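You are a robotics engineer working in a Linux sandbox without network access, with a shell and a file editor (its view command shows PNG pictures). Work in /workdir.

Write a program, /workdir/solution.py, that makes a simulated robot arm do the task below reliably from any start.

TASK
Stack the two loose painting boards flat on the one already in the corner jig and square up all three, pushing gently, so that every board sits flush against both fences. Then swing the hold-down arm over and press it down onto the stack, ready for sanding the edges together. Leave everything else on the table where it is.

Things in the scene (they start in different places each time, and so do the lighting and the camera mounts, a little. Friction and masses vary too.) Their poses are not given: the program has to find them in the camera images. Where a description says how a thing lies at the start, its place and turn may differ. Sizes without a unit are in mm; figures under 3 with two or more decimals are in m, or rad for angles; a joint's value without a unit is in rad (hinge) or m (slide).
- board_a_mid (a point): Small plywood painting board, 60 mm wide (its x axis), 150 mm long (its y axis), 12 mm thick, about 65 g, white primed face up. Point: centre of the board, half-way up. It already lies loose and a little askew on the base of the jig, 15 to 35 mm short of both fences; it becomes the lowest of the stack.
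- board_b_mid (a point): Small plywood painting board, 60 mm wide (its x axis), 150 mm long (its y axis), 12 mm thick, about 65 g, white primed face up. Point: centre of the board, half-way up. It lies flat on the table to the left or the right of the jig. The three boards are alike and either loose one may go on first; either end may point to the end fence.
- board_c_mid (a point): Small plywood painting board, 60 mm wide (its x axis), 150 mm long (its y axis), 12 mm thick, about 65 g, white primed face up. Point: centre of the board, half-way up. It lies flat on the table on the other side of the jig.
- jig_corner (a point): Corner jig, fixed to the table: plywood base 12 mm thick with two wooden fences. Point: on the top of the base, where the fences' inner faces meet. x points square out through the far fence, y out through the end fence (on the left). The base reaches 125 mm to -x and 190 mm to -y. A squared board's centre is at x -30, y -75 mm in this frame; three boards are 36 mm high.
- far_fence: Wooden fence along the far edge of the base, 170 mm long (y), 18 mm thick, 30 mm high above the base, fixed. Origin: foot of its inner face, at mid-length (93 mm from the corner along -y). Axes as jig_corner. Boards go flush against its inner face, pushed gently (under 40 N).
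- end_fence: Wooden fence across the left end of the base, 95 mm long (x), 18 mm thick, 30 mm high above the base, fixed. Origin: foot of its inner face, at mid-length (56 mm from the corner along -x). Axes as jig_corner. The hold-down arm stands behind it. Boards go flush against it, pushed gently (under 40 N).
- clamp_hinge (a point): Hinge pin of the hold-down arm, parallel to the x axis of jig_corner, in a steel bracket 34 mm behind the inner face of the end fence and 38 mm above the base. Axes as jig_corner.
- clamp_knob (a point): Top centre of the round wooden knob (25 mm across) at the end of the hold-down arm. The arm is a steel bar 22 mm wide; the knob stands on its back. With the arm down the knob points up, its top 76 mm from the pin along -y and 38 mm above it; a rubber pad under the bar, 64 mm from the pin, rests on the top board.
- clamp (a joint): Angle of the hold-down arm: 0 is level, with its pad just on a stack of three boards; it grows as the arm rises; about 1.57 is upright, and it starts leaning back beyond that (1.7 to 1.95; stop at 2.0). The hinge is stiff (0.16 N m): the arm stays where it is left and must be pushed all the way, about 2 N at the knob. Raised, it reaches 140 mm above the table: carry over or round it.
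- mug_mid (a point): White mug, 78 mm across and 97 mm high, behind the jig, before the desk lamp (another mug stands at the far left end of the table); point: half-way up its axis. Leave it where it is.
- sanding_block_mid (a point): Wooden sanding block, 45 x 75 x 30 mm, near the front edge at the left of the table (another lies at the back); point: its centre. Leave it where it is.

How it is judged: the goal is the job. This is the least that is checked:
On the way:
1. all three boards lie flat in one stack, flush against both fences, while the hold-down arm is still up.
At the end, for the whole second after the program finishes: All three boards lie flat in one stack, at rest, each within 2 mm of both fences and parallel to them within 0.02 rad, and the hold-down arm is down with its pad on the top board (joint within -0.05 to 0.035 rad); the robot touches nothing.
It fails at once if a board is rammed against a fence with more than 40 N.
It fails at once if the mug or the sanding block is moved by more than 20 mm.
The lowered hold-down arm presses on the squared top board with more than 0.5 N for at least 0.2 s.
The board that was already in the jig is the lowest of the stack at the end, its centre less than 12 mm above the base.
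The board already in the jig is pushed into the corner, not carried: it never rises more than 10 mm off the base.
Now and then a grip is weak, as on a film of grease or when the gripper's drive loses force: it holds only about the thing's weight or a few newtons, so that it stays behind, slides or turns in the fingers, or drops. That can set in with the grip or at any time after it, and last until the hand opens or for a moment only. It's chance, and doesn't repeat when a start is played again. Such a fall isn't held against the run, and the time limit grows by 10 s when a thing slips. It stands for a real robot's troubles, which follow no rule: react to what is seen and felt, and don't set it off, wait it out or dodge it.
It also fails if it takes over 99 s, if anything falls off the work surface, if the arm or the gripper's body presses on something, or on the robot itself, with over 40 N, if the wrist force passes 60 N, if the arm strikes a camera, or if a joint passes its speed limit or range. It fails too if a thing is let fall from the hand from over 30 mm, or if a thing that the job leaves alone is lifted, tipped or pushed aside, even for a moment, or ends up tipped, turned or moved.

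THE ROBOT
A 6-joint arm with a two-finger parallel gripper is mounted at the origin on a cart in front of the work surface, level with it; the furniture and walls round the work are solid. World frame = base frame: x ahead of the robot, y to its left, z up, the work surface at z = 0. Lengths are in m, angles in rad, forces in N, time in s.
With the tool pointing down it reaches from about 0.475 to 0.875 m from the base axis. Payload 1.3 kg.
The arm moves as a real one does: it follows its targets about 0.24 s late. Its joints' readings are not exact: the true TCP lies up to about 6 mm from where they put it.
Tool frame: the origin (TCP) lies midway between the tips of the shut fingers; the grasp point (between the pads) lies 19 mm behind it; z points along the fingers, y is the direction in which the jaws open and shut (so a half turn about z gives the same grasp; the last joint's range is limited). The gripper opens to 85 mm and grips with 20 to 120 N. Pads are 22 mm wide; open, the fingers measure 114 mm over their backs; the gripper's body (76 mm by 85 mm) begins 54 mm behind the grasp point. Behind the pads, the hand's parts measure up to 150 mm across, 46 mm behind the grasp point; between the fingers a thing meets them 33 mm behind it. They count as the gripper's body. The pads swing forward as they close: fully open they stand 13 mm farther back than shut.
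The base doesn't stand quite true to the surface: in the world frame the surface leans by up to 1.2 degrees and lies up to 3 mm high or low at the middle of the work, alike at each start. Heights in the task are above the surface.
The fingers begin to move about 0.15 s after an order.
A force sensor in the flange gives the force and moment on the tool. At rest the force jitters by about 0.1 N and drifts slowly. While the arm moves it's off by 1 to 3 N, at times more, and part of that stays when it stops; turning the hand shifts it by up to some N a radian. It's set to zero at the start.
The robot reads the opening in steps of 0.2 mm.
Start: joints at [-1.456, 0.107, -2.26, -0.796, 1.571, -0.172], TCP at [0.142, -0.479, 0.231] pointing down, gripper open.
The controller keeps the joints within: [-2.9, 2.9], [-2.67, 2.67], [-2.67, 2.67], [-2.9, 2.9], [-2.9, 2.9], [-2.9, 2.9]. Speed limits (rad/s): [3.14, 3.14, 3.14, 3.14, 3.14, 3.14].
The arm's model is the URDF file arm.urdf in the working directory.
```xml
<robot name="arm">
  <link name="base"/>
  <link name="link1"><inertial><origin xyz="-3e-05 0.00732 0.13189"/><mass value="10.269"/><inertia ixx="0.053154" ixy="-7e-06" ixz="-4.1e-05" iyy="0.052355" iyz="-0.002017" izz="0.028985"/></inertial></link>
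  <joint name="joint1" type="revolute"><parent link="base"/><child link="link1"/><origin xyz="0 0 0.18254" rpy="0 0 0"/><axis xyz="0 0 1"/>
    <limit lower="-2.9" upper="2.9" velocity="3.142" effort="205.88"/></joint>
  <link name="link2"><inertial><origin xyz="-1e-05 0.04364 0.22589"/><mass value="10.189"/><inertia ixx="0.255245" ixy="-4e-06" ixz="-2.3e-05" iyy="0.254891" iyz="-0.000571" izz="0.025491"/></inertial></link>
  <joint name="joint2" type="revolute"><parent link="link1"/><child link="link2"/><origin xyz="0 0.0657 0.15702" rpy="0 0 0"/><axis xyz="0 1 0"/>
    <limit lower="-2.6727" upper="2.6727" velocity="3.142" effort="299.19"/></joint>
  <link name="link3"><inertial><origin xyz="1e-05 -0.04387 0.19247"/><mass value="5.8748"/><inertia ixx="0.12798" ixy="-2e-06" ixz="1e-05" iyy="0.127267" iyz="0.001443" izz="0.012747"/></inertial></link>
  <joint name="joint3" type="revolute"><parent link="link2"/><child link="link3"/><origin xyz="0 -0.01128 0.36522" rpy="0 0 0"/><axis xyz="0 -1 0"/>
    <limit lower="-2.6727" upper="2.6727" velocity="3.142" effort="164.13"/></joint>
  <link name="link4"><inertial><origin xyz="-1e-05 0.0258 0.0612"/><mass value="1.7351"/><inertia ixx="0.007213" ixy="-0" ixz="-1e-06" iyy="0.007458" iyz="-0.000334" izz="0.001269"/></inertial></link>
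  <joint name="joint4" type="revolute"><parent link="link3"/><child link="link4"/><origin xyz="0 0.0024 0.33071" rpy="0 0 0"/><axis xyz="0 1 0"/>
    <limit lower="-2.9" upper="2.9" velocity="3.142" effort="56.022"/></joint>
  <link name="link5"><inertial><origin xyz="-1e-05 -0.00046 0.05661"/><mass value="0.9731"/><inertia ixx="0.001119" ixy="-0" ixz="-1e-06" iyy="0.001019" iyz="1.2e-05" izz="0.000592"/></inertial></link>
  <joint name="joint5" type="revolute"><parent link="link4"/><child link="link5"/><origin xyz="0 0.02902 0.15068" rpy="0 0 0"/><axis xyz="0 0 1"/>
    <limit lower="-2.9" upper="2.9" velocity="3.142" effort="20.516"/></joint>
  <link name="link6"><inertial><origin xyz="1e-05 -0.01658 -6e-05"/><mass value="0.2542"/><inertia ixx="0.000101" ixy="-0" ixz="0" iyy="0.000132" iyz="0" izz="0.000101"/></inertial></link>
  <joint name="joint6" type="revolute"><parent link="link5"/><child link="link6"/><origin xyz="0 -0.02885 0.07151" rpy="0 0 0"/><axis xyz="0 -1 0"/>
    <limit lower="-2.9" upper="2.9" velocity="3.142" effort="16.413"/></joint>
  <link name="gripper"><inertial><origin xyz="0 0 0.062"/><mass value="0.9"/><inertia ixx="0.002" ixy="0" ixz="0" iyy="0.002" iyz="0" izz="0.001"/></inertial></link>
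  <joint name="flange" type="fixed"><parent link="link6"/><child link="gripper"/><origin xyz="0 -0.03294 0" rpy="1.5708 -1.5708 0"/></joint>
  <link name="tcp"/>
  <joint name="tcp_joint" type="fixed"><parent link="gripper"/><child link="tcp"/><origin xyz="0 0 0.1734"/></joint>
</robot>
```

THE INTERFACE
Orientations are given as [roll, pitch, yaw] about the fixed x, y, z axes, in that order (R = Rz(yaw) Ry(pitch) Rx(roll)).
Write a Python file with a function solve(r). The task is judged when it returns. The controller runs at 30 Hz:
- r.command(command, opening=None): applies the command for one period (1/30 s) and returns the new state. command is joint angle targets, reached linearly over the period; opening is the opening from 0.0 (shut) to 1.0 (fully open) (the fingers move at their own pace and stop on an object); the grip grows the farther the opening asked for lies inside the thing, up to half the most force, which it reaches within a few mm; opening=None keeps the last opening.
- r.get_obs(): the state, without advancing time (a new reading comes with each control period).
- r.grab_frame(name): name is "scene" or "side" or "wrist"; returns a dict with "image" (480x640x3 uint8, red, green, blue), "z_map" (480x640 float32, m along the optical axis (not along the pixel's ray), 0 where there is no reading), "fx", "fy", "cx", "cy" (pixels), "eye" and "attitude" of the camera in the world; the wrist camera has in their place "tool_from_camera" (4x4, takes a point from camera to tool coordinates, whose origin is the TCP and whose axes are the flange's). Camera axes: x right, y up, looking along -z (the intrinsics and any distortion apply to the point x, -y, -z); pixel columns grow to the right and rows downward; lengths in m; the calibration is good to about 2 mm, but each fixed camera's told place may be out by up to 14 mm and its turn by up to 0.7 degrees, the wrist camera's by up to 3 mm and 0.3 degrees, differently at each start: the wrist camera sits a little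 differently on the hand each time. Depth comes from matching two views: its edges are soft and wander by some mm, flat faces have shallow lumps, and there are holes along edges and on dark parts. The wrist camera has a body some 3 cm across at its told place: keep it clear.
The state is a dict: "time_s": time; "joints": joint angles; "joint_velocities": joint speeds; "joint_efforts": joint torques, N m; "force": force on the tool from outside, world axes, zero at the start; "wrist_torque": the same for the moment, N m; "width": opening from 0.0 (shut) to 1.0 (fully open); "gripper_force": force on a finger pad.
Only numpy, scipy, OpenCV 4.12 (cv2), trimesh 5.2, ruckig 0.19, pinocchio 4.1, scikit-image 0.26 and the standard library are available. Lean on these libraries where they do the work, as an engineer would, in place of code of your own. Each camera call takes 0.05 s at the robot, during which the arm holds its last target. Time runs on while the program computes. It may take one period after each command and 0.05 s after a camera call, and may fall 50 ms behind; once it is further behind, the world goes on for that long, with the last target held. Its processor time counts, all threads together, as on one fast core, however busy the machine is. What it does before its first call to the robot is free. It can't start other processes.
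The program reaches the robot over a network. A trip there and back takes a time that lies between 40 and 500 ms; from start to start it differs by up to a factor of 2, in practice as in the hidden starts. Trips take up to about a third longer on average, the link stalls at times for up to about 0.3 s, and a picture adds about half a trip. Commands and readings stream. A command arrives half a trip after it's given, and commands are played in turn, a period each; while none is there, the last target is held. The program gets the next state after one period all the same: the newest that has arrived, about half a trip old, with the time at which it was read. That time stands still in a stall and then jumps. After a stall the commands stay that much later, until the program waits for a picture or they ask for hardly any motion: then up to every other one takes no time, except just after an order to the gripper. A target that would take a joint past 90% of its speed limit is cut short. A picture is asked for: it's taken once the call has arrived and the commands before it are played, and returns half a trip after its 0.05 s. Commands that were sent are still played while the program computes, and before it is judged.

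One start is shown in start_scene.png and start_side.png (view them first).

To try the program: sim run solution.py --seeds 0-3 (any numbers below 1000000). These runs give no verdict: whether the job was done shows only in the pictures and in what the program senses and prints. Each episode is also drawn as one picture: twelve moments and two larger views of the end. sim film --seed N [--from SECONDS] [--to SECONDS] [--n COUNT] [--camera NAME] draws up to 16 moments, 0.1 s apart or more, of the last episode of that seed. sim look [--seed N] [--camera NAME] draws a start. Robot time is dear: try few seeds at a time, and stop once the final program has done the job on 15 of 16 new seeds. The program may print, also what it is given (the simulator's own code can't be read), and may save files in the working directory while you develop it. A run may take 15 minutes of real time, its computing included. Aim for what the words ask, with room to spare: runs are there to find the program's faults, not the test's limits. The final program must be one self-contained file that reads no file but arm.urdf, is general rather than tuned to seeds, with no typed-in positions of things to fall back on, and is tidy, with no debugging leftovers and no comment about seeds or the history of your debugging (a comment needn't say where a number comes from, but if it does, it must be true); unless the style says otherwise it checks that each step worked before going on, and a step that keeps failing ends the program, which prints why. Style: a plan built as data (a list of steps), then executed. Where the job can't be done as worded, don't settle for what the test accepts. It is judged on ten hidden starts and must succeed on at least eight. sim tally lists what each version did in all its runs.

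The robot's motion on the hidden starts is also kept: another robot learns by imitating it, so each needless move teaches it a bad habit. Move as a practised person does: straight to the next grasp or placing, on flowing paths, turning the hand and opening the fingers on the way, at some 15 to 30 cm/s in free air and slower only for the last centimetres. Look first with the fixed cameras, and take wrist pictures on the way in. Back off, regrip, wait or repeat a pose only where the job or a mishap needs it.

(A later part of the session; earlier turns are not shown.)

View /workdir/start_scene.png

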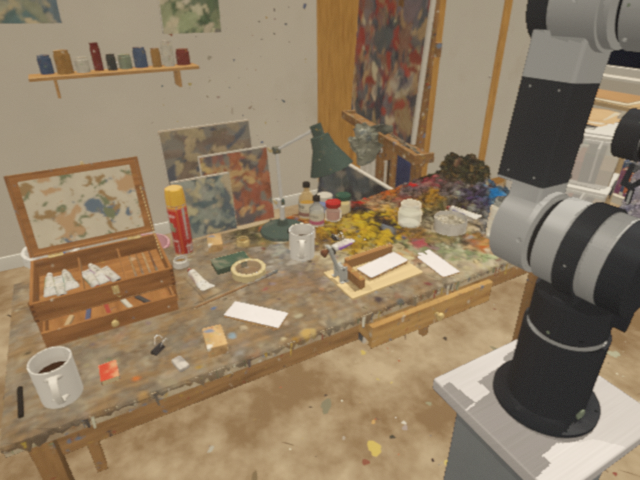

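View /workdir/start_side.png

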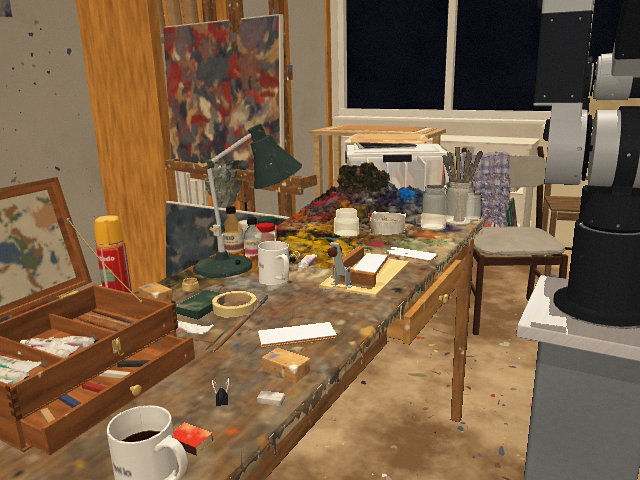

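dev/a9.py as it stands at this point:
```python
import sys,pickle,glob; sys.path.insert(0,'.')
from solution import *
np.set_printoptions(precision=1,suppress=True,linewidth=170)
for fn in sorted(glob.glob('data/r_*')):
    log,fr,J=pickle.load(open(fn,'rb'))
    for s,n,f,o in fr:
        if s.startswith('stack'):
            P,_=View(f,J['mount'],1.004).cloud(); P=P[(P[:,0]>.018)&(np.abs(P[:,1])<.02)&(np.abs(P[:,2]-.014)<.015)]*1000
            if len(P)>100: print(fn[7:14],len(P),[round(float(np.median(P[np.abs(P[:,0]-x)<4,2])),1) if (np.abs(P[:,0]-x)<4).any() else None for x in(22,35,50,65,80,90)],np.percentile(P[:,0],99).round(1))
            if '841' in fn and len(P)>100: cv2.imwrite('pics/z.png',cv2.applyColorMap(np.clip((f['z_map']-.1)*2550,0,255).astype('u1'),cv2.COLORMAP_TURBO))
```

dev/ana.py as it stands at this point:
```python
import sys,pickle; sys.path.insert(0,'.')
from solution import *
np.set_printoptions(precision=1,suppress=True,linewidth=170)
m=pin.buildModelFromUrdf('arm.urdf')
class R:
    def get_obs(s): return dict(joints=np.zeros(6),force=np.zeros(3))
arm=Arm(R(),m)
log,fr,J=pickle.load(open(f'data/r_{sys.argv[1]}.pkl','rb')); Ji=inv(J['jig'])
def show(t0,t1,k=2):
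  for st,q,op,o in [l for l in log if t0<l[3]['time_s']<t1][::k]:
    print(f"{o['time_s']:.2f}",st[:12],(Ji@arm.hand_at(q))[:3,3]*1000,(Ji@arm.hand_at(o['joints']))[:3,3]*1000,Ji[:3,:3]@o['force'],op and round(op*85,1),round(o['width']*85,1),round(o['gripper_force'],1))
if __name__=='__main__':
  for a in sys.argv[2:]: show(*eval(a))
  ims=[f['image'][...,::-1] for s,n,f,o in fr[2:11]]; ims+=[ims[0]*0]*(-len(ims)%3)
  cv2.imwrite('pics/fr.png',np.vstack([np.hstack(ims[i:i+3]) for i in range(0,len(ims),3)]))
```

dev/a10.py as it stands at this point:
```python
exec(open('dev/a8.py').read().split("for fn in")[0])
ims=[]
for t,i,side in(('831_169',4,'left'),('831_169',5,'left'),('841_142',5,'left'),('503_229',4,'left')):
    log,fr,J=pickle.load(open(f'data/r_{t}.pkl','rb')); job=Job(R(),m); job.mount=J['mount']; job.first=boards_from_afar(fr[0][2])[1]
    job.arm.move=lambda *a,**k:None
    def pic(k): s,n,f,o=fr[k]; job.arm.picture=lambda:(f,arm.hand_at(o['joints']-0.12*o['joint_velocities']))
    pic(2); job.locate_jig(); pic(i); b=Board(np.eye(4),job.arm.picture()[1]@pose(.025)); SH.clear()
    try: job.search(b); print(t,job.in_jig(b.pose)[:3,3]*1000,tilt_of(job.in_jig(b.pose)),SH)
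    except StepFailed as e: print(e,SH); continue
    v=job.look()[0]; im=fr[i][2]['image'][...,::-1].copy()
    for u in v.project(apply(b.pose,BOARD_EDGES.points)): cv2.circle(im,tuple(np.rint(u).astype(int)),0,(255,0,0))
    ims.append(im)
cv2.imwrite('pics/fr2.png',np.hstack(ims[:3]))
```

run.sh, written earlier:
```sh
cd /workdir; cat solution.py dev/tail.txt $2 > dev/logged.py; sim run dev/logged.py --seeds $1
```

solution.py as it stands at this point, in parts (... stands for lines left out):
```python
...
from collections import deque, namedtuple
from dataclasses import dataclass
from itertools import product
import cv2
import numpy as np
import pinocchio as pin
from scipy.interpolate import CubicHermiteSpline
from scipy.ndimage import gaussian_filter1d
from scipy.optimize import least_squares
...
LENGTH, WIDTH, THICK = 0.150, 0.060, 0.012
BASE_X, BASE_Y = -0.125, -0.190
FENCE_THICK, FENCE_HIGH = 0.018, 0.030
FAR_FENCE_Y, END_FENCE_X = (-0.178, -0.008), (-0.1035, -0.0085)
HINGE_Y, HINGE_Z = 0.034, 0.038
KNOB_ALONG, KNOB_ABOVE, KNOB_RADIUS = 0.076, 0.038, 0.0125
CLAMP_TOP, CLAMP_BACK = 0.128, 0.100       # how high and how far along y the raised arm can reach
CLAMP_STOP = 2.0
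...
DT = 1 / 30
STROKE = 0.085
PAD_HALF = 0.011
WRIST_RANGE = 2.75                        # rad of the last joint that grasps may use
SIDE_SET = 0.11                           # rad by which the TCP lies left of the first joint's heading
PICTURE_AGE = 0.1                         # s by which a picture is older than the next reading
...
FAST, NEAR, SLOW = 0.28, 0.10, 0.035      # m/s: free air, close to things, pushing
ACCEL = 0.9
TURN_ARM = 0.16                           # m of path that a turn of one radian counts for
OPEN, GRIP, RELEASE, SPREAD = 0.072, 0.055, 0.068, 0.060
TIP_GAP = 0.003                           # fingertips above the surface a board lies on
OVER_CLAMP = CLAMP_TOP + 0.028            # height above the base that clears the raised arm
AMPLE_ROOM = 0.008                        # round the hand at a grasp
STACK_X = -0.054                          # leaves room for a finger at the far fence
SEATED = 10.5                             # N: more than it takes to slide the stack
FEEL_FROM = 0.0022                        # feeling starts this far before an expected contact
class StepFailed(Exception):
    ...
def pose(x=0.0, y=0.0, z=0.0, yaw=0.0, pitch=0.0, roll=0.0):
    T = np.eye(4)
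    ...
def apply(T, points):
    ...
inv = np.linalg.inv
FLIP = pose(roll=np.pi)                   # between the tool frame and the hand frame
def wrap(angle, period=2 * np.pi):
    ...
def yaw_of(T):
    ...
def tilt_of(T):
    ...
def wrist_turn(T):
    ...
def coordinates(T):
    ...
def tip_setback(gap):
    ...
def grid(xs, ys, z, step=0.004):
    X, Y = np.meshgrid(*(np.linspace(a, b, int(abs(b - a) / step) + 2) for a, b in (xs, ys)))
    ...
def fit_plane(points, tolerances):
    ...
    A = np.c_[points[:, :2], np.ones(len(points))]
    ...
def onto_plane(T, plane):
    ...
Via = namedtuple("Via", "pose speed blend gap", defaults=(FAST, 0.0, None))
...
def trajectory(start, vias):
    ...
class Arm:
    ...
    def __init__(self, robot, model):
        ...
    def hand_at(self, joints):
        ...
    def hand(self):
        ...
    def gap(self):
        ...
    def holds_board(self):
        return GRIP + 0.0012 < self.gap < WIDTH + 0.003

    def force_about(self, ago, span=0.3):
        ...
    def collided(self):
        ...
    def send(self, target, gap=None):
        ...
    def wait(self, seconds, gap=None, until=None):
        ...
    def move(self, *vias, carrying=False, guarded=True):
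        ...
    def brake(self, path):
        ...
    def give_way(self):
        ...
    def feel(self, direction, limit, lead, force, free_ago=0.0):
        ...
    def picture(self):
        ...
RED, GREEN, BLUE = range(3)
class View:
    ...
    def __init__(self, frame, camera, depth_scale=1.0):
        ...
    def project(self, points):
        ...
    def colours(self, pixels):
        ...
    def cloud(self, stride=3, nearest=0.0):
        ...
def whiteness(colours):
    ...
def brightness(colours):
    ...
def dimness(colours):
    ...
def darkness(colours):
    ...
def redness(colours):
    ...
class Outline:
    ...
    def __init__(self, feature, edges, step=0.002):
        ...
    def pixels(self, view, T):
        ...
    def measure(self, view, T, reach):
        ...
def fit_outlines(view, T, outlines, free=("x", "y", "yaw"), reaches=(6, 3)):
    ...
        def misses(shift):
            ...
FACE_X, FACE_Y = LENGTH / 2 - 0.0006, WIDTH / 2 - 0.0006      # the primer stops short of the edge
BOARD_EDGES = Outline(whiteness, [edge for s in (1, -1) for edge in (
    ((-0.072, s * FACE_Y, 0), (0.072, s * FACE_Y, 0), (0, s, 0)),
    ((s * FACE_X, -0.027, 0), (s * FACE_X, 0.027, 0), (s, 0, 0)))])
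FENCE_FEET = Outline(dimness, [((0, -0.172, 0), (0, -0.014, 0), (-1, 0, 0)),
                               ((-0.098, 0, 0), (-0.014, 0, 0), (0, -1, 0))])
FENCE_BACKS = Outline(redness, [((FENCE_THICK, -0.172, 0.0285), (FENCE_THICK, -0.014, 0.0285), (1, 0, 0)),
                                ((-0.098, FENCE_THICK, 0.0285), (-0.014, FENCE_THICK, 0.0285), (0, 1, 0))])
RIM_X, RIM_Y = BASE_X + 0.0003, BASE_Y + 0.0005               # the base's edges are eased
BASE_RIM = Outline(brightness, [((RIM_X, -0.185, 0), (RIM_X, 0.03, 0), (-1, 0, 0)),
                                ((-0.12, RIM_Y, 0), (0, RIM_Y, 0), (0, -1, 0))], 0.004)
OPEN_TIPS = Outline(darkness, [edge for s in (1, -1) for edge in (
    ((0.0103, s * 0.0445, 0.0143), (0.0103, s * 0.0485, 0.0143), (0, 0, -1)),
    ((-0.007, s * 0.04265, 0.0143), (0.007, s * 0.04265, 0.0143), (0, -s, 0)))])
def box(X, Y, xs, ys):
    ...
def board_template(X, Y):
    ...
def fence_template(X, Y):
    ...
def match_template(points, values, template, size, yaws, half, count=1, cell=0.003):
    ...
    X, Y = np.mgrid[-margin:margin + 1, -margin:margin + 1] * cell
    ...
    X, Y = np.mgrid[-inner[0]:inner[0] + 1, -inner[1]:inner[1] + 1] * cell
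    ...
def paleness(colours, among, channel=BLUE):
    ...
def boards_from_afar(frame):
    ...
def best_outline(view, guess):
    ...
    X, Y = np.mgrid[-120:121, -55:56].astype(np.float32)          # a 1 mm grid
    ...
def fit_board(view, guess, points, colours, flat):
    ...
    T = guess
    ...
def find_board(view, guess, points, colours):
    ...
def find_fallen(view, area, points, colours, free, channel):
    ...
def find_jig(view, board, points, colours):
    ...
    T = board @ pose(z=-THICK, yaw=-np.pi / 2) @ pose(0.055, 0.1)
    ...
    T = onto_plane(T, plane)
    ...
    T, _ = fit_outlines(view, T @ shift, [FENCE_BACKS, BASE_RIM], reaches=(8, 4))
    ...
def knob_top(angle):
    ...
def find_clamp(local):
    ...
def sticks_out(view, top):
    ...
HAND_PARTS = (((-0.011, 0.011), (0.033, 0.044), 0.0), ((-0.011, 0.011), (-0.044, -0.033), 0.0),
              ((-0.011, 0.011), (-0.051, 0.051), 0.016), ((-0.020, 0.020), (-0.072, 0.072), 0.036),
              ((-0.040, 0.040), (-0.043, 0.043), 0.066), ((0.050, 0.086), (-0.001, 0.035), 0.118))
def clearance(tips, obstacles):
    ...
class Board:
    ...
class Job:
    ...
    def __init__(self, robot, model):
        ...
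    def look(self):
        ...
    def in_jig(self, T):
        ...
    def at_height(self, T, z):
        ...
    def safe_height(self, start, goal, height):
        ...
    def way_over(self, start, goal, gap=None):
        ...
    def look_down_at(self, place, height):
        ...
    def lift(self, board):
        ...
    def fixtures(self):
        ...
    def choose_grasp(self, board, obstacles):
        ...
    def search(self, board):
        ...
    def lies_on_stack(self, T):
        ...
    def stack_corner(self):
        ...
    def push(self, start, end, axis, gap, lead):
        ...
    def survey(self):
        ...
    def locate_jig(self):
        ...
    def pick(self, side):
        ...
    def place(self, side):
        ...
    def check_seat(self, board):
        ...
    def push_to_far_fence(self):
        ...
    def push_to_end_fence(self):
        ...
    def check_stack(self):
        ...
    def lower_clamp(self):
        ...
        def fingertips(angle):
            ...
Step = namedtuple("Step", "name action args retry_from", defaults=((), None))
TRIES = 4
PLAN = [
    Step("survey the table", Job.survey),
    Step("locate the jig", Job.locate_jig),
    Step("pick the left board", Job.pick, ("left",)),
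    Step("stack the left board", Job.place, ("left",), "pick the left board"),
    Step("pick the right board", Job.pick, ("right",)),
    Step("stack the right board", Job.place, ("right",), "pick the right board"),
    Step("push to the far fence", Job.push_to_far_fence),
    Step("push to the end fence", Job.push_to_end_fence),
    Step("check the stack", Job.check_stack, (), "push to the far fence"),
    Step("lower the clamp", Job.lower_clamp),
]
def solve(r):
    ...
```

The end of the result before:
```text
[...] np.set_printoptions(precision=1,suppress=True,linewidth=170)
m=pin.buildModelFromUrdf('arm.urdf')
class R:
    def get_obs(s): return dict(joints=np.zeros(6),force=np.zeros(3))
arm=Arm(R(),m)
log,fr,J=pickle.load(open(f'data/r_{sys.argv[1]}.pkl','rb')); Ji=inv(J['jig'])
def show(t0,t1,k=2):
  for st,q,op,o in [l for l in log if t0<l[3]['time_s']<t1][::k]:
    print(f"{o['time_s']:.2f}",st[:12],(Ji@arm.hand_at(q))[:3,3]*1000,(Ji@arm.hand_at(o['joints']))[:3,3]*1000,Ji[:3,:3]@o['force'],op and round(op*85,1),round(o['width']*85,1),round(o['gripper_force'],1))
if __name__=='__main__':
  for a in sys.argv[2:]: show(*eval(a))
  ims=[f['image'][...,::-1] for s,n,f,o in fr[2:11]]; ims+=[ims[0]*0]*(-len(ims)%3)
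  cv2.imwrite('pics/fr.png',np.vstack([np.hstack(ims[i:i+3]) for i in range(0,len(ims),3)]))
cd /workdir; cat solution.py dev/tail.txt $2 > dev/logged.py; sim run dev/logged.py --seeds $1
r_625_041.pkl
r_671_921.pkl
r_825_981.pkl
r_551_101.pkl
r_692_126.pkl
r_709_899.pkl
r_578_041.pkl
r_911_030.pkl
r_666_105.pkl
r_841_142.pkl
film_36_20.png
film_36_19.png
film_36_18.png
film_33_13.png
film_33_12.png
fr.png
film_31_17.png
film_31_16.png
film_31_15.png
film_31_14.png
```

```bash
cd /workdir && cat > dev/a9.py <<'E'
import sys,pickle,glob,os; sys.path.insert(0,'.')
from solution import *
m=pin.buildModelFromUrdf('arm.urdf')
class R:
    def get_obs(s): return dict(joints=np.zeros(6),force=np.zeros(3))
arm=Arm(R(),m)
for f in sorted(glob.glob('data/r_*.pkl'),key=os.path.getmtime)[-5:]:
    log,fr,J=pickle.load(open(f,'rb')); Ji=inv(J['jig'])
    print(f, log[-1][3]['time_s'])
    prev=None
    for st,q,op,o in log:
        h=GRIP+0.0012<o['width']*.085<.063
        key=(st,h)
        if key!=prev: print('  ',f"{o['time_s']:.2f}",st,h,np.round((Ji@arm.hand_at(o['joints']))[:3,3]*1000),round(o['width']*85,1))
        prev=key
        if 'push' in st: break
E
python dev/a9.py; cat dev/tail.txt; sim --help
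```

```text
data/r_692_126.pkl 37.65
   0.31 locate the jig False [-361. -677.  222.] 84.9
   3.98 pick the left board False [-99. -49. 169.] 72.0
   7.54 pick the left board True [-80. 227. -13.] 60.4
   7.62 stack the left board True [-79. 228. -13.] 57.9
   12.43 stack the left board False [-57. -92.  12.] 64.9
   12.47 pick the right board False [-57. -92.  12.] 67.7
   16.59 pick the right board True [ -53. -391.  -13.] 58.2
   16.62 stack the right board True [ -53. -391.  -13.] 57.9
   20.64 stack the right board False [-55. -92.  24.] 64.9
   20.68 push to the far fence False [-55. -92.  24.] 67.7
data/r_551_101.pkl 41.2333
   0.30 locate the jig False [-553. -603.  223.] 84.9
   4.32 pick the left board False [-84. -51. 170.] 72.0
   7.96 pick the left board True [-83. 201. -14.] 60.4
   8.03 stack the left board True [-82. 202. -14.] 57.9
   8.86 stack the left board False [-83. 202.  58.] 56.1
   9.19 pick the left board False [-81. 195. 140.] 56.1
   9.40 pick the left board True [-81. 182. 153.] 59.5
   9.43 pick the left board False [-82. 181. 153.] 64.1
   11.76 pick the left board True [-81. 179. -14.] 59.1
   11.79 stack the left board True [-81. 179. -14.] 57.9
   16.22 stack the left board False [-54. -99.  12.] 65.9
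   16.26 pick the right board False [-54. -99.  12.] 67.9
   20.26 pick the right board True [-183. -406.  -12.] 62.7
   20.32 stack the right board True [-183. -407.  -12.] 57.9
   24.26 push to the far fence False [-54. -99.  24.] 66.8
data/r_825_981.pkl 38.3583
   0.35 locate the jig False [-361. -689.  222.] 84.9
   4.12 pick the left board False [-93. -66. 169.] 72.0
   8.25 pick the left board True [-105.  198.  -14.] 60.4
   8.32 stack the left board True [-105.  199.  -14.] 57.7
   13.03 stack the left board False [-54. -95.  12.] 63.6
   13.07 pick the right board False [-54. -95.  12.] 67.7
   17.03 pick the right board True [ -19. -339.  -12.] 62.7
   17.11 stack the right board True [ -18. -339.  -12.] 57.7
   21.11 stack the right board False [-54. -95.  23.] 64.7
   21.14 push to the far fence False [-54. -95.  24.] 67.7
data/r_671_921.pkl 38.475
   0.53 locate the jig False [-324. -753.  223.] 84.9
   4.54 pick the left board False [-100.  -77.  169.] 72.0
   8.31 pick the left board True [-137.  176.  -14.] 60.4
   8.37 stack the left board True [-137.  177.  -13.] 57.7
   13.07 stack the left board False [-55. -95.  12.] 63.6
   13.12 pick the right board False [-56. -95.  12.] 67.7
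   17.47 pick the right board True [ -39. -434.  -13.] 60.4
   17.52 stack the right board True [ -38. -435.  -12.] 57.9
   21.79 stack the right board False [-55. -95.  23.] 64.7
   21.82 push to the far fence False [-55. -95.  23.] 67.4
data/r_625_041.pkl 38.475
   0.39 locate the jig False [-356. -672.  221.] 84.9
   4.29 pick the left board False [-78. -70. 169.] 72.0
   8.10 pick the left board True [-143.  271.  -14.] 61.5
   8.17 stack the left board True [-142.  271.  -14.] 57.7
   13.46 stack the left board False [ -54. -108.   12.] 67.5
   13.49 pick the right board False [ -53. -108.   12.] 67.9
   17.43 pick the right board True [ -39. -320.  -13.] 60.4
   17.49 stack the right board True [ -38. -320.  -13.] 57.7
   21.34 stack the right board False [ -54. -108.   24.] 63.4
   21.37 push to the far fence False [ -54. -108.   23.] 66.8

# ---- dev logging
import pickle as _pk, time as _tm, os as _os, traceback as _tb
np.set_printoptions(precision=4,suppress=True,linewidth=170)
class _R:
    def __init__(s,r): s.r=r; s.log=[]; s.fr=[]; s.step=''; s.hook=None
    def get_obs(s): return s.r.get_obs()
    def command(s,q,op=None):
        if s.hook: op=s.hook(s,q,op)
        o=s.r.command(q,op); s.log.append((s.step,np.array(q),op,o)); return o
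    def grab_frame(s,n):
        f=s.r.grab_frame(n); s.fr.append((s.step,n,f,s.r.get_obs())); return f
_solve=solve; _J=[]; _feel=Arm.feel; _cg=Job.choose_grasp
def _f(self,d,limit,lead,force,free_ago=0.0):
    free=self.force_about(free_ago); t=self.state['time_s']; x=_feel(self,d,limit,lead,force,free_ago)
    print('    feel err mm',None if x is None else round((x-FEEL_FROM)*1000,2),'dt %.2f'%(self.state['time_s']-t),'F',np.round(self.state['force']-free,1),'grip %.1f %.1f'%(self.state['gripper_force'],self.gap*1000)); return x
Arm.feel=_f
def _wrap(st):
    def act(job,*a):
        _J[:]=[job]; job.robot.step=st.name; t=job.arm.state['time_s']
        try: st.action(job,*a)
        finally:
            x=''
            if 'locate' in st.name and job.jig is not None: x=f'jig {job.jig[:3,3]} {yaw_of(job.jig):.3f} n {job.jig[:2,2]} A {job.stack[0][:2,3]} {yaw_of(job.stack[0])-np.pi/2:.3f} clamp {job.clamp_x:.4f}'
            if 'pick' in st.name: b=job.boards[a[0]]; x=f'{b.pose[:3,3]} {yaw_of(b.pose):.2f} tilt {tilt_of(job.in_jig(b.pose)):.3f} inhand {None if b.in_hand is None else b.in_hand[:3,3]} room {_J and getattr(job,"_room",0):.4f}'
            if 'stack the' in st.name: b=job.boards[a[0]]; x=f'inhand {None if b.in_hand is None else b.in_hand[:3,3]}'
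            if 'check' in st.name: T=job.stack[-1]; x=f'top gaps {(T[:3,3]+[.03,.075,-.036])*1000} yaw {wrap(yaw_of(T)-np.pi/2,np.pi):.4f}'
            print(f'  {t:5.1f} {st.name}: {x}')
    return st._replace(action=act)
def _c(self,b,o):
    r=_cg(self,b,o); self._room=r[1]; return r
Job.choose_grasp=_c
PLAN=[_wrap(s) for s in PLAN]
HOOK=None
def solve(r):
    R=_R(r); R.hook=HOOK
    try: _solve(R)
    except Exception: print(_tb.format_exc())
    job=_J[0]; tag='%03d_%03d'%tuple(abs(np.round(R.fr[0][2]['eye'][:2]*1e4))%1000); print('tag',tag)
    _pk.dump((R.log,R.fr,{k:v for k,v in job.__dict__.items() if k in('jig','mount','stack','clamp_x')}),open(f'/workdir/data/r_{tag}.pkl','wb'))
usage: sim [-h] {run,look,film,tally} ...

positional arguments:
  {run,look,film,tally}

options:
  -h, --help            show this help message and exit
```

```bash
cd /workdir && python dev/ana.py 551_101 7.8,10.2,1; sim film --seed 12 --from 8.2 --to 10.2 --n 16 --camera side
```

```text
7.83 pick the lef [-83.6 201.1 -15.7] [-83.6 201.2 -13.7] [ 1.7 -0.3  0.5] 55.0 72.0 0.0
7.87 pick the lef [-83.6 201.1 -15.7] [-83.5 201.3 -14.1] [ 1.9 -0.4  0.4] 55.0 72.0 0.0
7.90 pick the lef [-83.6 201.1 -15.7] [-83.4 201.3 -14.2] [ 1.6 -1.   0.3] 55.0 68.4 0.0
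7.92 pick the lef [-83.6 201.1 -15.7] [-83.3 201.4 -14.3] [ 1.5 -0.8  0.7] 55.0 65.0 0.0
7.96 pick the lef [-83.6 201.1 -15.7] [-83.1 201.2 -14.4] [ 2.3 -2.8  1.2] 55.0 60.4 0.3
8.00 pick the lef [-83.6 201.1 -15.7] [-82.8 201.5 -13.7] [ 0.4 -1.2 -0.6] 55.0 57.9 64.3
8.03 stack the le [-83.6 201.1 -15.6] [-82.3 201.8 -13.6] [ 2.8 -0.1  2. ] None 57.9 64.2
8.06 stack the le [-83.6 201.1 -15.3] [-82.3 201.8 -13.7] [ 2.6 -0.2  3.4] None 57.9 64.5
8.09 stack the le [-83.6 201.1 -14.5] [-82.3 201.8 -13.8] [-0.8 -1.3  5.8] None 57.9 64.9
8.12 stack the le [-83.6 201.1 -13. ] [-82.3 201.8 -13.8] [-1.2 -1.8  8.9] None 57.9 65.2
8.17 stack the le [-83.6 201.1 -10.7] [-82.3 201.8 -13.8] [-1.3 -2.1  9.1] None 57.9 65.2
8.19 stack the le [-83.6 201.1  -7.8] [-82.3 201.8 -13.8] [-2.  -2.1 10. ] None 57.9 65.3
8.22 stack the le [-83.6 201.1  -4.5] [-82.3 201.8 -13.8] [-1.7 -1.9  8.7] None 57.9 65.2
8.26 stack the le [-83.6 201.1  -0.9] [-82.4 201.8 -13.8] [-1.6 -2.4  9.5] None 57.9 65.3
8.29 stack the le [-83.6 201.1   3.1] [-82.3 201.8 -13.8] [-1.6 -2.1  9.2] None 57.9 65.2
8.33 stack the le [-83.6 201.1   7.8] [-82.4 201.8 -13.7] [ 1.9 -0.6  2.7] None 57.9 64.6
8.36 stack the le [-83.6 201.1  13.5] [-82.5 201.7 -13.7] [ 2.  -0.1  0.1] None 57.9 64.3
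8.38 stack the le [-83.6 201.1  20.2] [-83.  201.4 -13.7] [ 2.4 -1.2 -1. ] None 57.9 64.2
8.43 stack the le [-83.6 201.1  27.8] [-84.  201.1 -12.9] [ 1.5 -0.6 -1.3] None 57.9 64.2
8.45 stack the le [-83.6 201.1  36.2] [-84.4 201.  -11.7] [ 1.9 -0.  -1.8] None 57.9 64.2
8.49 stack the le [-83.6 201.1  45.2] [-84.6 201.   -8.8] [ 2.1  0.3 -2.5] None 57.9 64.2
8.53 stack the le [-83.6 201.1  54.4] [-84.5 201.   -5.7] [ 1.5 -0.1 -2.1] None 57.9 64.2
8.57 stack the le [-83.6 201.1  63.8] [-84.3 201.1  -0.9] [ 1.3 -0.4 -2.1] None 57.9 64.2
8.59 stack the le [-83.6 201.1  73.1] [-84.2 201.1   2.3] [ 1.5 -1.  -2.8] None 57.9 64.2
8.62 stack the le [-83.6 201.1  82.4] [-84.2 201.2   7.2] [ 0.2 -0.5 -1.5] None 57.9 64.2
8.66 stack the le [-83.6 201.1  91.8] [-84.2 201.3  12.6] [ 0.7 -1.  -1.7] None 58.8 33.1
8.69 stack the le [-83.6 201.1 101.1] [-84.2 201.4  18.8] [ 1.5 -0.2 -2.1] None 59.5 10.1
8.72 stack the le [-83.6 201.1 110.3] [-84.2 201.5  25.7] [ 1.6  0.5 -1.7] None 59.5 7.2
8.76 stack the le [-83.6 201.1 119.3] [-83.9 201.6  33.2] [ 2.8 -0.1 -1.9] None 59.5 5.5
8.78 stack the le [-83.6 200.7 127.8] [-83.8 201.7  39.2] [ 1.  -0.4 -1.9] None 57.3 46.4
8.81 stack the le [-83.4 199.3 135.4] [-83.6 201.7  45.5] [ 1.5  0.  -0.9] None 56.3 58.0
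8.86 stack the le [-83.2 196.7 141.8] [-83.3 201.9  58.4] [ 1.4  1.1 -1.5] None 56.1 55.9
8.89 stack the le [-82.9 193.4 146.4] [-83.  202.   67.4] [ 1.3 -1.2 -1.3] None 56.1 55.6
8.93 stack the le [-82.5 189.9 149.6] [-82.8 202.1  78.7] [ 1.1 -1.8 -0.4] None 56.1 55.6
8.96 stack the le [-82.2 186.6 151.8] [-82.7 202.2  85.6] [ 0.6 -2.3 -1.5] None 56.1 55.6
8.99 stack the le [-81.9 183.5 153.2] [-82.6 202.2  94.6] [ 1.8  0.  -0.4] None 56.1 55.6
9.03 stack the le [-81.6 181.1 154.1] [-82.4 202.  105.9] [ 1.6 -0.3 -0.7] None 56.1 55.6
9.06 stack the le [-81.5 179.4 154.5] [-82.2 201.7 112.4] [3.1 1.2 0.6] None 56.1 55.6
9.09 stack the le [-81.4 178.5 154.7] [-81.9 200.7 120.6] [ 2.  -0.6 -0.1] None 56.1 55.6
9.12 stack the le [-81.4 178.5 154.7] [-81.6 199.3 128. ] [ 2.1 -0.9 -0.7] None 56.1 55.6
9.17 stack the le [-81.4 178.5 154.7] [-81.2 196.8 135.9] [ 2.1 -1.4 -0.2] 68.0 56.1 55.6
9.19 pick the lef [-81.5 178.5 154.8] [-81.  195.  139.7] [ 1.2 -0.4  0.2] 72.0 56.1 55.6
9.22 pick the lef [-81.7 178.5 154.8] [-80.9 192.5 144. ] [ 1.2 -1.1  0.2] 72.0 56.1 55.6
9.26 pick the lef [-82.5 178.6 154.8] [-80.9 190.  147.2] [ 1.6 -0.5 -0.5] 72.0 56.1 55.6
9.30 pick the lef [-83.9 178.9 154.9] [-80.9 187.1 150.1] [ 2.   0.1 -0.7] 72.0 56.1 55.6
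9.33 pick the lef [-86.  179.2 155.1] [-81.  185.1 151.5] [ 1.1 -0.9  0.1] 72.0 56.1 55.6
9.36 pick the lef [-88.8 179.6 155.3] [-81.1 183.9 152.2] [ 1.3 -0.5 -0.8] 72.0 56.1 55.6
9.40 pick the lef [-91.7 180.1 155.5] [-81.5 182.2 152.6] [ 1.1 -0.5 -0.3] 72.0 59.5 0.0
9.43 pick the lef [-94.2 180.5 155.7] [-81.7 181.2 152.8] [ 1.  -0.7 -0.7] 72.0 64.1 0.0
9.46 pick the lef [-96.  180.8 155.9] [-81.9 180.7 152.9] [ 1.7 -0.7  0.1] 72.0 67.7 0.0
9.49 pick the lef [-97.  181.  155.9] [-82.2 180.2 153.1] [ 1.9 -0.6  0.3] 72.0 71.3 0.0
9.53 pick the lef [-97.4 181.  156. ] [-83.2 179.8 153.3] [ 2.  -0.9 -0.1] 72.0 72.0 0.0
9.56 pick the lef [-97.6 181.1 156. ] [-84.1 179.6 153.3] [ 2.9 -0.2  0.3] 72.0 72.0 0.0
9.59 pick the lef [-97.6 181.1 156. ] [-85.7 179.3 153.3] [ 2.5 -0.1  0.2] 72.0 72.0 0.0
9.62 pick the lef [-97.6 181.1 156. ] [-87.5 179.  153.3] [ 2.7 -0.4  0.7] None 72.0 0.0
9.66 pick the lef [-97.6 181.1 156. ] [-89.5 179.1 153.4] [ 2.4 -0.5 -0. ] None 72.0 0.0
9.68 pick the lef [-97.6 181.1 156. ] [-90.9 179.4 153.6] [ 1.8 -0.6 -0.6] None 72.0 0.0
9.72 pick the lef [-97.6 181.1 156. ] [-92.8 179.9 154.2] [ 1.6 -1.  -0.1] None 72.0 0.0
9.75 pick the lef [-97.6 181.1 156. ] [-93.7 180.2 154.6] [ 1.6 -0.2  0.4] None 72.0 0.0
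9.79 pick the lef [-97.6 181.1 156. ] [-94.7 180.5 155.2] [ 1.7 -0.1  0.1] None 72.0 0.0
9.82 pick the lef [-97.6 181.1 156. ] [-95.4 180.7 155.5] [ 1.8 -0.5 -0.1] None 72.0 0.0
10.08 pick the lef [-97.6 181.1 155.9] [-97.4 181.  155.8] [ 1.9 -0.5 -0.6] 72.0 72.0 0.0
10.13 pick the lef [-97.5 181.  155.7] [-97.5 181.  155.8] [ 1.9 -0.2 -0.6] 72.0 72.0 0.0
10.16 pick the lef [-97.1 181.  154.9] [-97.5 181.  155.8] [ 2.3 -0.  -0.4] 72.0 72.0 0.0
10.19 pick the lef [-96.4 180.9 153.6] [-97.5 181.  155.8] [ 2.1 -0.4 -0.4] 72.0 72.0 0.0
picture: /workdir/pics/part_2_12.png
```

View /workdir/pics/part_2_12.png

```bash
cd /workdir && cat > dev/a10.py <<'E'
import sys,pickle,glob,os; sys.path.insert(0,'.')
from solution import *
m=pin.buildModelFromUrdf('arm.urdf')
class R:
    def get_obs(s): return dict(joints=np.zeros(6),force=np.zeros(3))
arm=Arm(R(),m)
for f in sorted(glob.glob('data/r_*.pkl'),key=os.path.getmtime):
    log,fr,J=pickle.load(open(f,'rb'))
    if J['jig'] is None: continue
    Ji=inv(J['jig']); print(f)
    prev=None; op0=None
    for st,q,op,o in log:
        op0=op0 if op is None else op
        if not st.startswith('stack the'): prev=None; continue
        w=o['width']*85; g=o['gripper_force']
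        key=(round(w/0.6),round(g/12))
        if (abs(w-57.8)>0.5 or g<50) and w<61 and key!=prev: print('  ',f"{o['time_s']:.2f}",st,np.round((Ji@arm.hand_at(o['joints']))[:3,3]*1000),round(op0*85),round(w,1),round(g,1))
        prev=key
E
python dev/a10.py; cat dev/drop.txt
```

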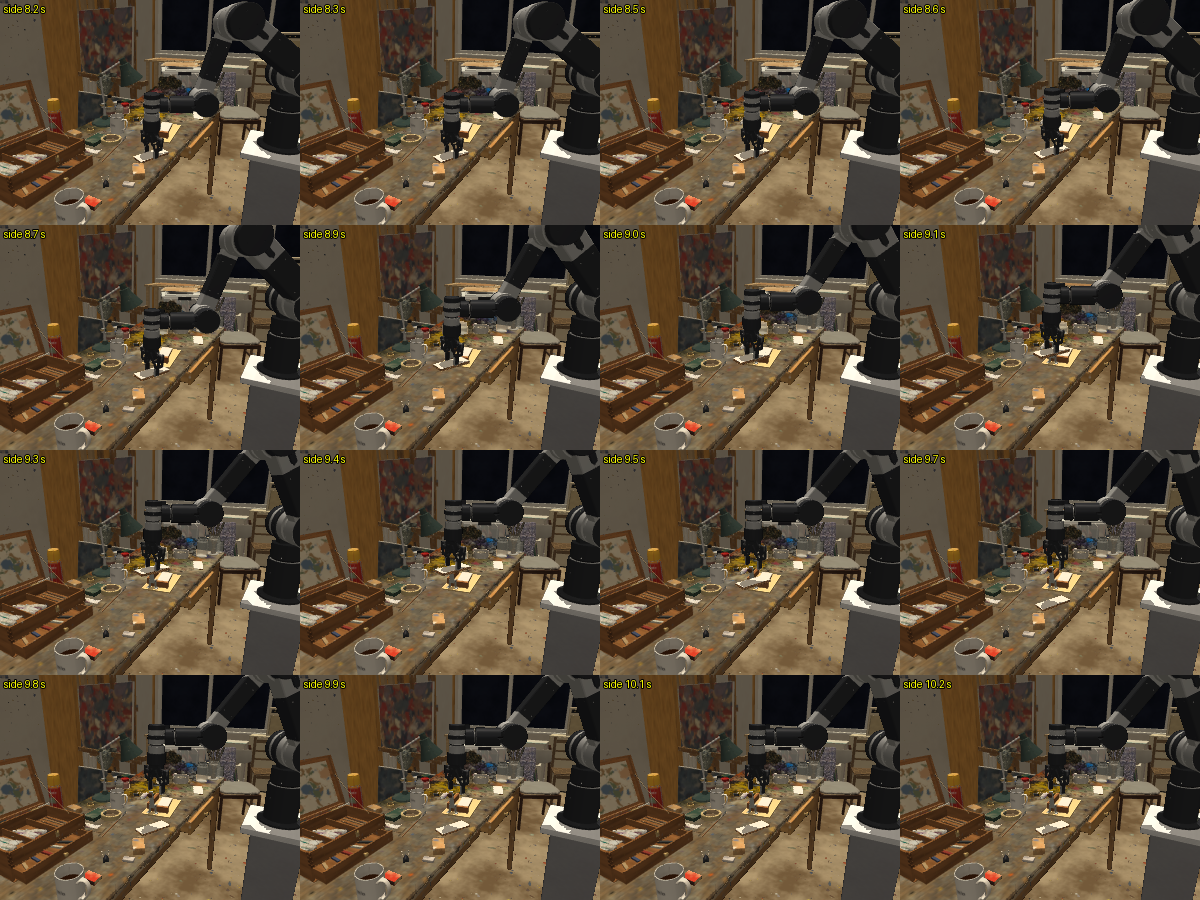

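```text
data/r_699_885.pkl
   12.66 stack the left board [ -56. -104.   12.] 68 60.2 0.0
   21.19 stack the right board [ -56. -104.   24.] 68 60.2 0.0
data/r_502_092.pkl
   8.47 stack the left board [-10. 273. -14.] 55 60.4 0.0
   19.79 stack the right board [-160. -281.  -11.] 68 58.2 45.9
   28.14 stack the right board [ -55. -139.   23.] 68 60.0 0.1
data/r_592_212.pkl
   12.85 stack the left board [ -58. -101.   12.] 68 59.3 16.9
   20.17 stack the right board [ -58. -101.   24.] 68 60.4 0.0
data/r_594_163.pkl
   13.17 stack the left board [ -53. -100.   12.] 68 58.2 45.7
   20.88 stack the right board [ -53. -100.   24.] 68 59.1 17.9
data/r_650_080.pkl
data/r_771_946.pkl
   13.47 stack the left board [-53. -95.  12.] 68 58.4 45.9
   17.91 stack the right board [ -82. -259.  -14.] 55 59.3 16.8
   17.97 stack the right board [ -82. -259.  -14.] 55 59.7 3.7
   18.26 stack the right board [ -83. -259.   -2.] 55 57.3 0.0
   18.30 stack the right board [ -83. -259.    3.] 55 55.2 0.0
   18.86 stack the right board [ -78. -232.   60.] 68 55.5 0.0
   26.88 stack the right board [-54. -95.  23.] 68 60.4 0.0
data/r_782_250.pkl
   18.13 stack the right board [-123. -293.   54.] 68 59.3 16.1
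   25.20 stack the right board [-54. -92.  24.] 68 58.6 44.5
data/r_859_018.pkl
   18.12 stack the left board [-55. -93.  12.] 68 60.4 0.0
data/r_503_229.pkl
   18.02 stack the right board [ -56. -147.   59.] 68 60.4 0.0
data/r_802_126.pkl
   10.70 stack the left board [-53. -81. 133.] 68 59.1 18.8
   18.95 stack the right board [ -66. -126.   59.] 68 59.3 18.1
data/r_831_169.pkl
   10.18 stack the left board [-39.  72. 158.] 68 60.2 0.0
data/r_841_142.pkl
   8.54 stack the left board [-96. 258. -13.] 55 58.9 22.4
   8.58 stack the left board [-97. 258. -14.] 55 59.5 6.5
   8.62 stack the left board [-97. 257. -14.] 55 59.7 2.2
   8.84 stack the left board [-98. 257.  -2.] 55 56.8 0.0
   8.88 stack the left board [-98. 257.   2.] 55 55.0 0.0
   13.06 stack the left board [-94. 218. 154.] 68 59.1 20.7
   21.79 stack the left board [-53. -55.  24.] 68 59.1 23.0
data/r_666_105.pkl
   11.18 stack the left board [-53. -97.  31.] 55 58.8 33.3
   11.21 stack the left board [-53. -97.  30.] 55 59.1 17.6
   11.28 stack the left board [-53. -97.  26.] 55 59.5 4.9
   11.38 stack the left board [-54. -97.  21.] 55 57.0 64.0
   11.58 stack the left board [-53. -97.  16.] 68 57.0 66.3
   11.78 stack the left board [-52. -97.  16.] 68 60.6 0.0
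   21.07 stack the right board [-53. -97.  23.] 68 58.4 46.3
data/r_911_030.pkl
   17.73 stack the right board [ -55. -422.  -13.] 55 58.8 32.3
   17.77 stack the right board [ -55. -422.  -13.] 55 59.1 22.7
   17.80 stack the right board [ -55. -422.  -13.] 55 59.1 17.9
   21.73 stack the right board [ -54. -103.   22.] 68 60.6 0.0
data/r_578_041.pkl
   12.76 stack the left board [ -56. -100.   12.] 68 58.4 45.4
   20.57 stack the right board [ -55. -100.   24.] 68 58.4 45.0
data/r_709_899.pkl
   13.70 stack the left board [ -54. -105.   12.] 68 60.2 0.0
data/r_692_126.pkl
   12.40 stack the left board [-57. -92.  12.] 68 60.2 0.0
data/r_551_101.pkl
   8.66 stack the left board [-84. 201.  13.] 55 58.8 33.1
   8.69 stack the left board [-84. 201.  19.] 55 59.5 10.1
   8.76 stack the left board [-84. 202.  33.] 55 59.5 5.5
   8.78 stack the left board [-84. 202.  39.] 55 57.3 46.4
   8.81 stack the left board [-84. 202.  45.] 55 56.3 58.0
   8.86 stack the left board [-83. 202.  58.] 55 56.1 55.9
   16.18 stack the left board [-54. -98.  12.] 68 60.2 0.0
   24.20 stack the right board [-54. -98.  24.] 68 59.3 17.7
data/r_825_981.pkl
   13.01 stack the left board [-54. -95.  12.] 68 60.2 0.0
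   21.07 stack the right board [-53. -95.  24.] 68 59.1 18.8
data/r_671_921.pkl
   13.05 stack the left board [-55. -95.  12.] 68 60.2 0.0
data/r_625_041.pkl
   21.30 stack the right board [ -54. -108.   24.] 68 58.2 45.7

_cnt={}; _when={}
def HOOK(s,q,op):
    if s.step.startswith('stack the'):
        if not _when:
            import random; rr=random.Random(int(abs(s.fr[0][2]['eye'][0])*1e7)); _when.update({'stack the left board':rr.randint(22,80),'stack the right board':rr.randint(15,55)}); print('drop at',_when)
        _cnt[s.step]=_cnt.get(s.step,0)+1
        if _cnt[s.step]==_when[s.step]: print('   drop at jig',np.round(_J[0].in_jig(_J[0].arm.target)[:3,3],3)); return 0.8
    return op
```

```bash
cd /workdir && python - <<'E'
s=open('solution.py').read()
old='''        return GRIP + 0.0012 < self.gap < WIDTH + 0.003
'''
new='''        """Whether a board is in the jaws. In a weak grip only the gap shows it, at the very tips only the force."""
        blocked = self.gap > GRIP + 0.0012 or self.state["gripper_force"] > 1
        return blocked and WIDTH / 2 < self.gap < WIDTH + 0.003
'''
assert s.count(old)==1
open('solution.py','w').write(s.replace(old,new))
E
awk 'length>120' solution.py
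cat > dev/tips.txt <<'E'

_cg2=Job.choose_grasp
def _c2(self,b,o):
    t,r=_cg2(self,b,o); return t@pose(z=0.0068),r
Job.choose_grasp=_c2
_cs=Job.check_seat
def _cs2(self,b):
    b.in_hand=pose(z=0.0068)@b.in_hand; z=b.in_hand[2,3]; _cs(self,b); print('    seat moved',round((b.in_hand[2,3]-z)*1000,1),'gap',round(self.arm.gap*1000,1),self.arm.state['gripper_force'])
Job.check_seat=_cs2
E
sh dev/run.sh 21 dev/tips.txt; sim tally | tail -3
```

```text
seed 21: ran (42.92 s, 0.12 s of it while the program computed)
  peaks (forces smoothed over 0.04 s; joint_speed as a share of its limit): {'wrist_N': 19.74, 'joint_speed': 0.54}
  printed:
        0.0 survey the table: 
        0.0 locate the jig: jig [0.5387 0.2467 0.0113] 0.095 n [ 0.0032 -0.0089] A [-0.054  -0.0972] 0.002 clamp -0.0296
        4.4 pick the left board: [0.5223 0.4241 0.0127] 1.65 tilt 0.000 inhand [-0.      0.      0.0074] room 0.0384
        seat moved -8.8 gap 55.7 40.90581178665161
        feel err mm -1.3 dt 1.06 F [-2.2  0.1  2.6] grip 41.7 55.7
        8.5 stack the left board: inhand [-0.      0.      0.0054]
       13.3 pick the right board: [ 0.5544 -0.0793  0.0089] 0.63 tilt 0.000 inhand [-0.      0.      0.0074] room 0.0346
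       17.2 stack the right board: inhand None
    Could not stack the right board: the board slipped out of the fingers. Trying again.
       18.0 pick the right board: [ 0.5546 -0.0809  0.0089] 0.63 tilt 0.013 inhand [ 0.     -0.      0.0074] room 0.0375
        seat moved -8.4 gap 55.9 49.160319082438946
        feel err mm -1.34 dt 1.04 F [-2.9  0.2  3.7] grip 50.3 55.9
       20.8 stack the right board: inhand [ 0.     -0.      0.0058]
        feel err mm -0.35 dt 1.33 F [-11.3  -2.4   8.1] grip 5.3 60.0
       24.8 push to the far fence: 
        feel err mm 0.31 dt 1.38 F [ -2.4 -10.9   2. ] grip 5.4 0.0
       29.2 push to the end fence: 
       34.0 check the stack: top gaps [ 0.1234 -0.1459  0.3944] yaw -0.0028
        feel err mm -0.87 dt 1.06 F [-2.6 -2.8  5.6] grip 3.1 0.0
       35.5 lower the clamp: 
    Done: the stack is square and clamped.
    tag 758_995
seed 21 drawn, picture: /workdir/pics/film_37_21.png
1 run
version 10, dev/logged.py: 5 runs, on seeds 12-13,18-20; peak wrist force 21 N, highest fall 137 mm, largest shift of a thing to be left alone 0 mm
version 11, dev/logged.py: 1 runs, on seeds 21; peak wrist force 20 N, highest fall 0 mm, largest shift of a thing to be left alone 0 mm
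The program as it stands hasn't run.
```

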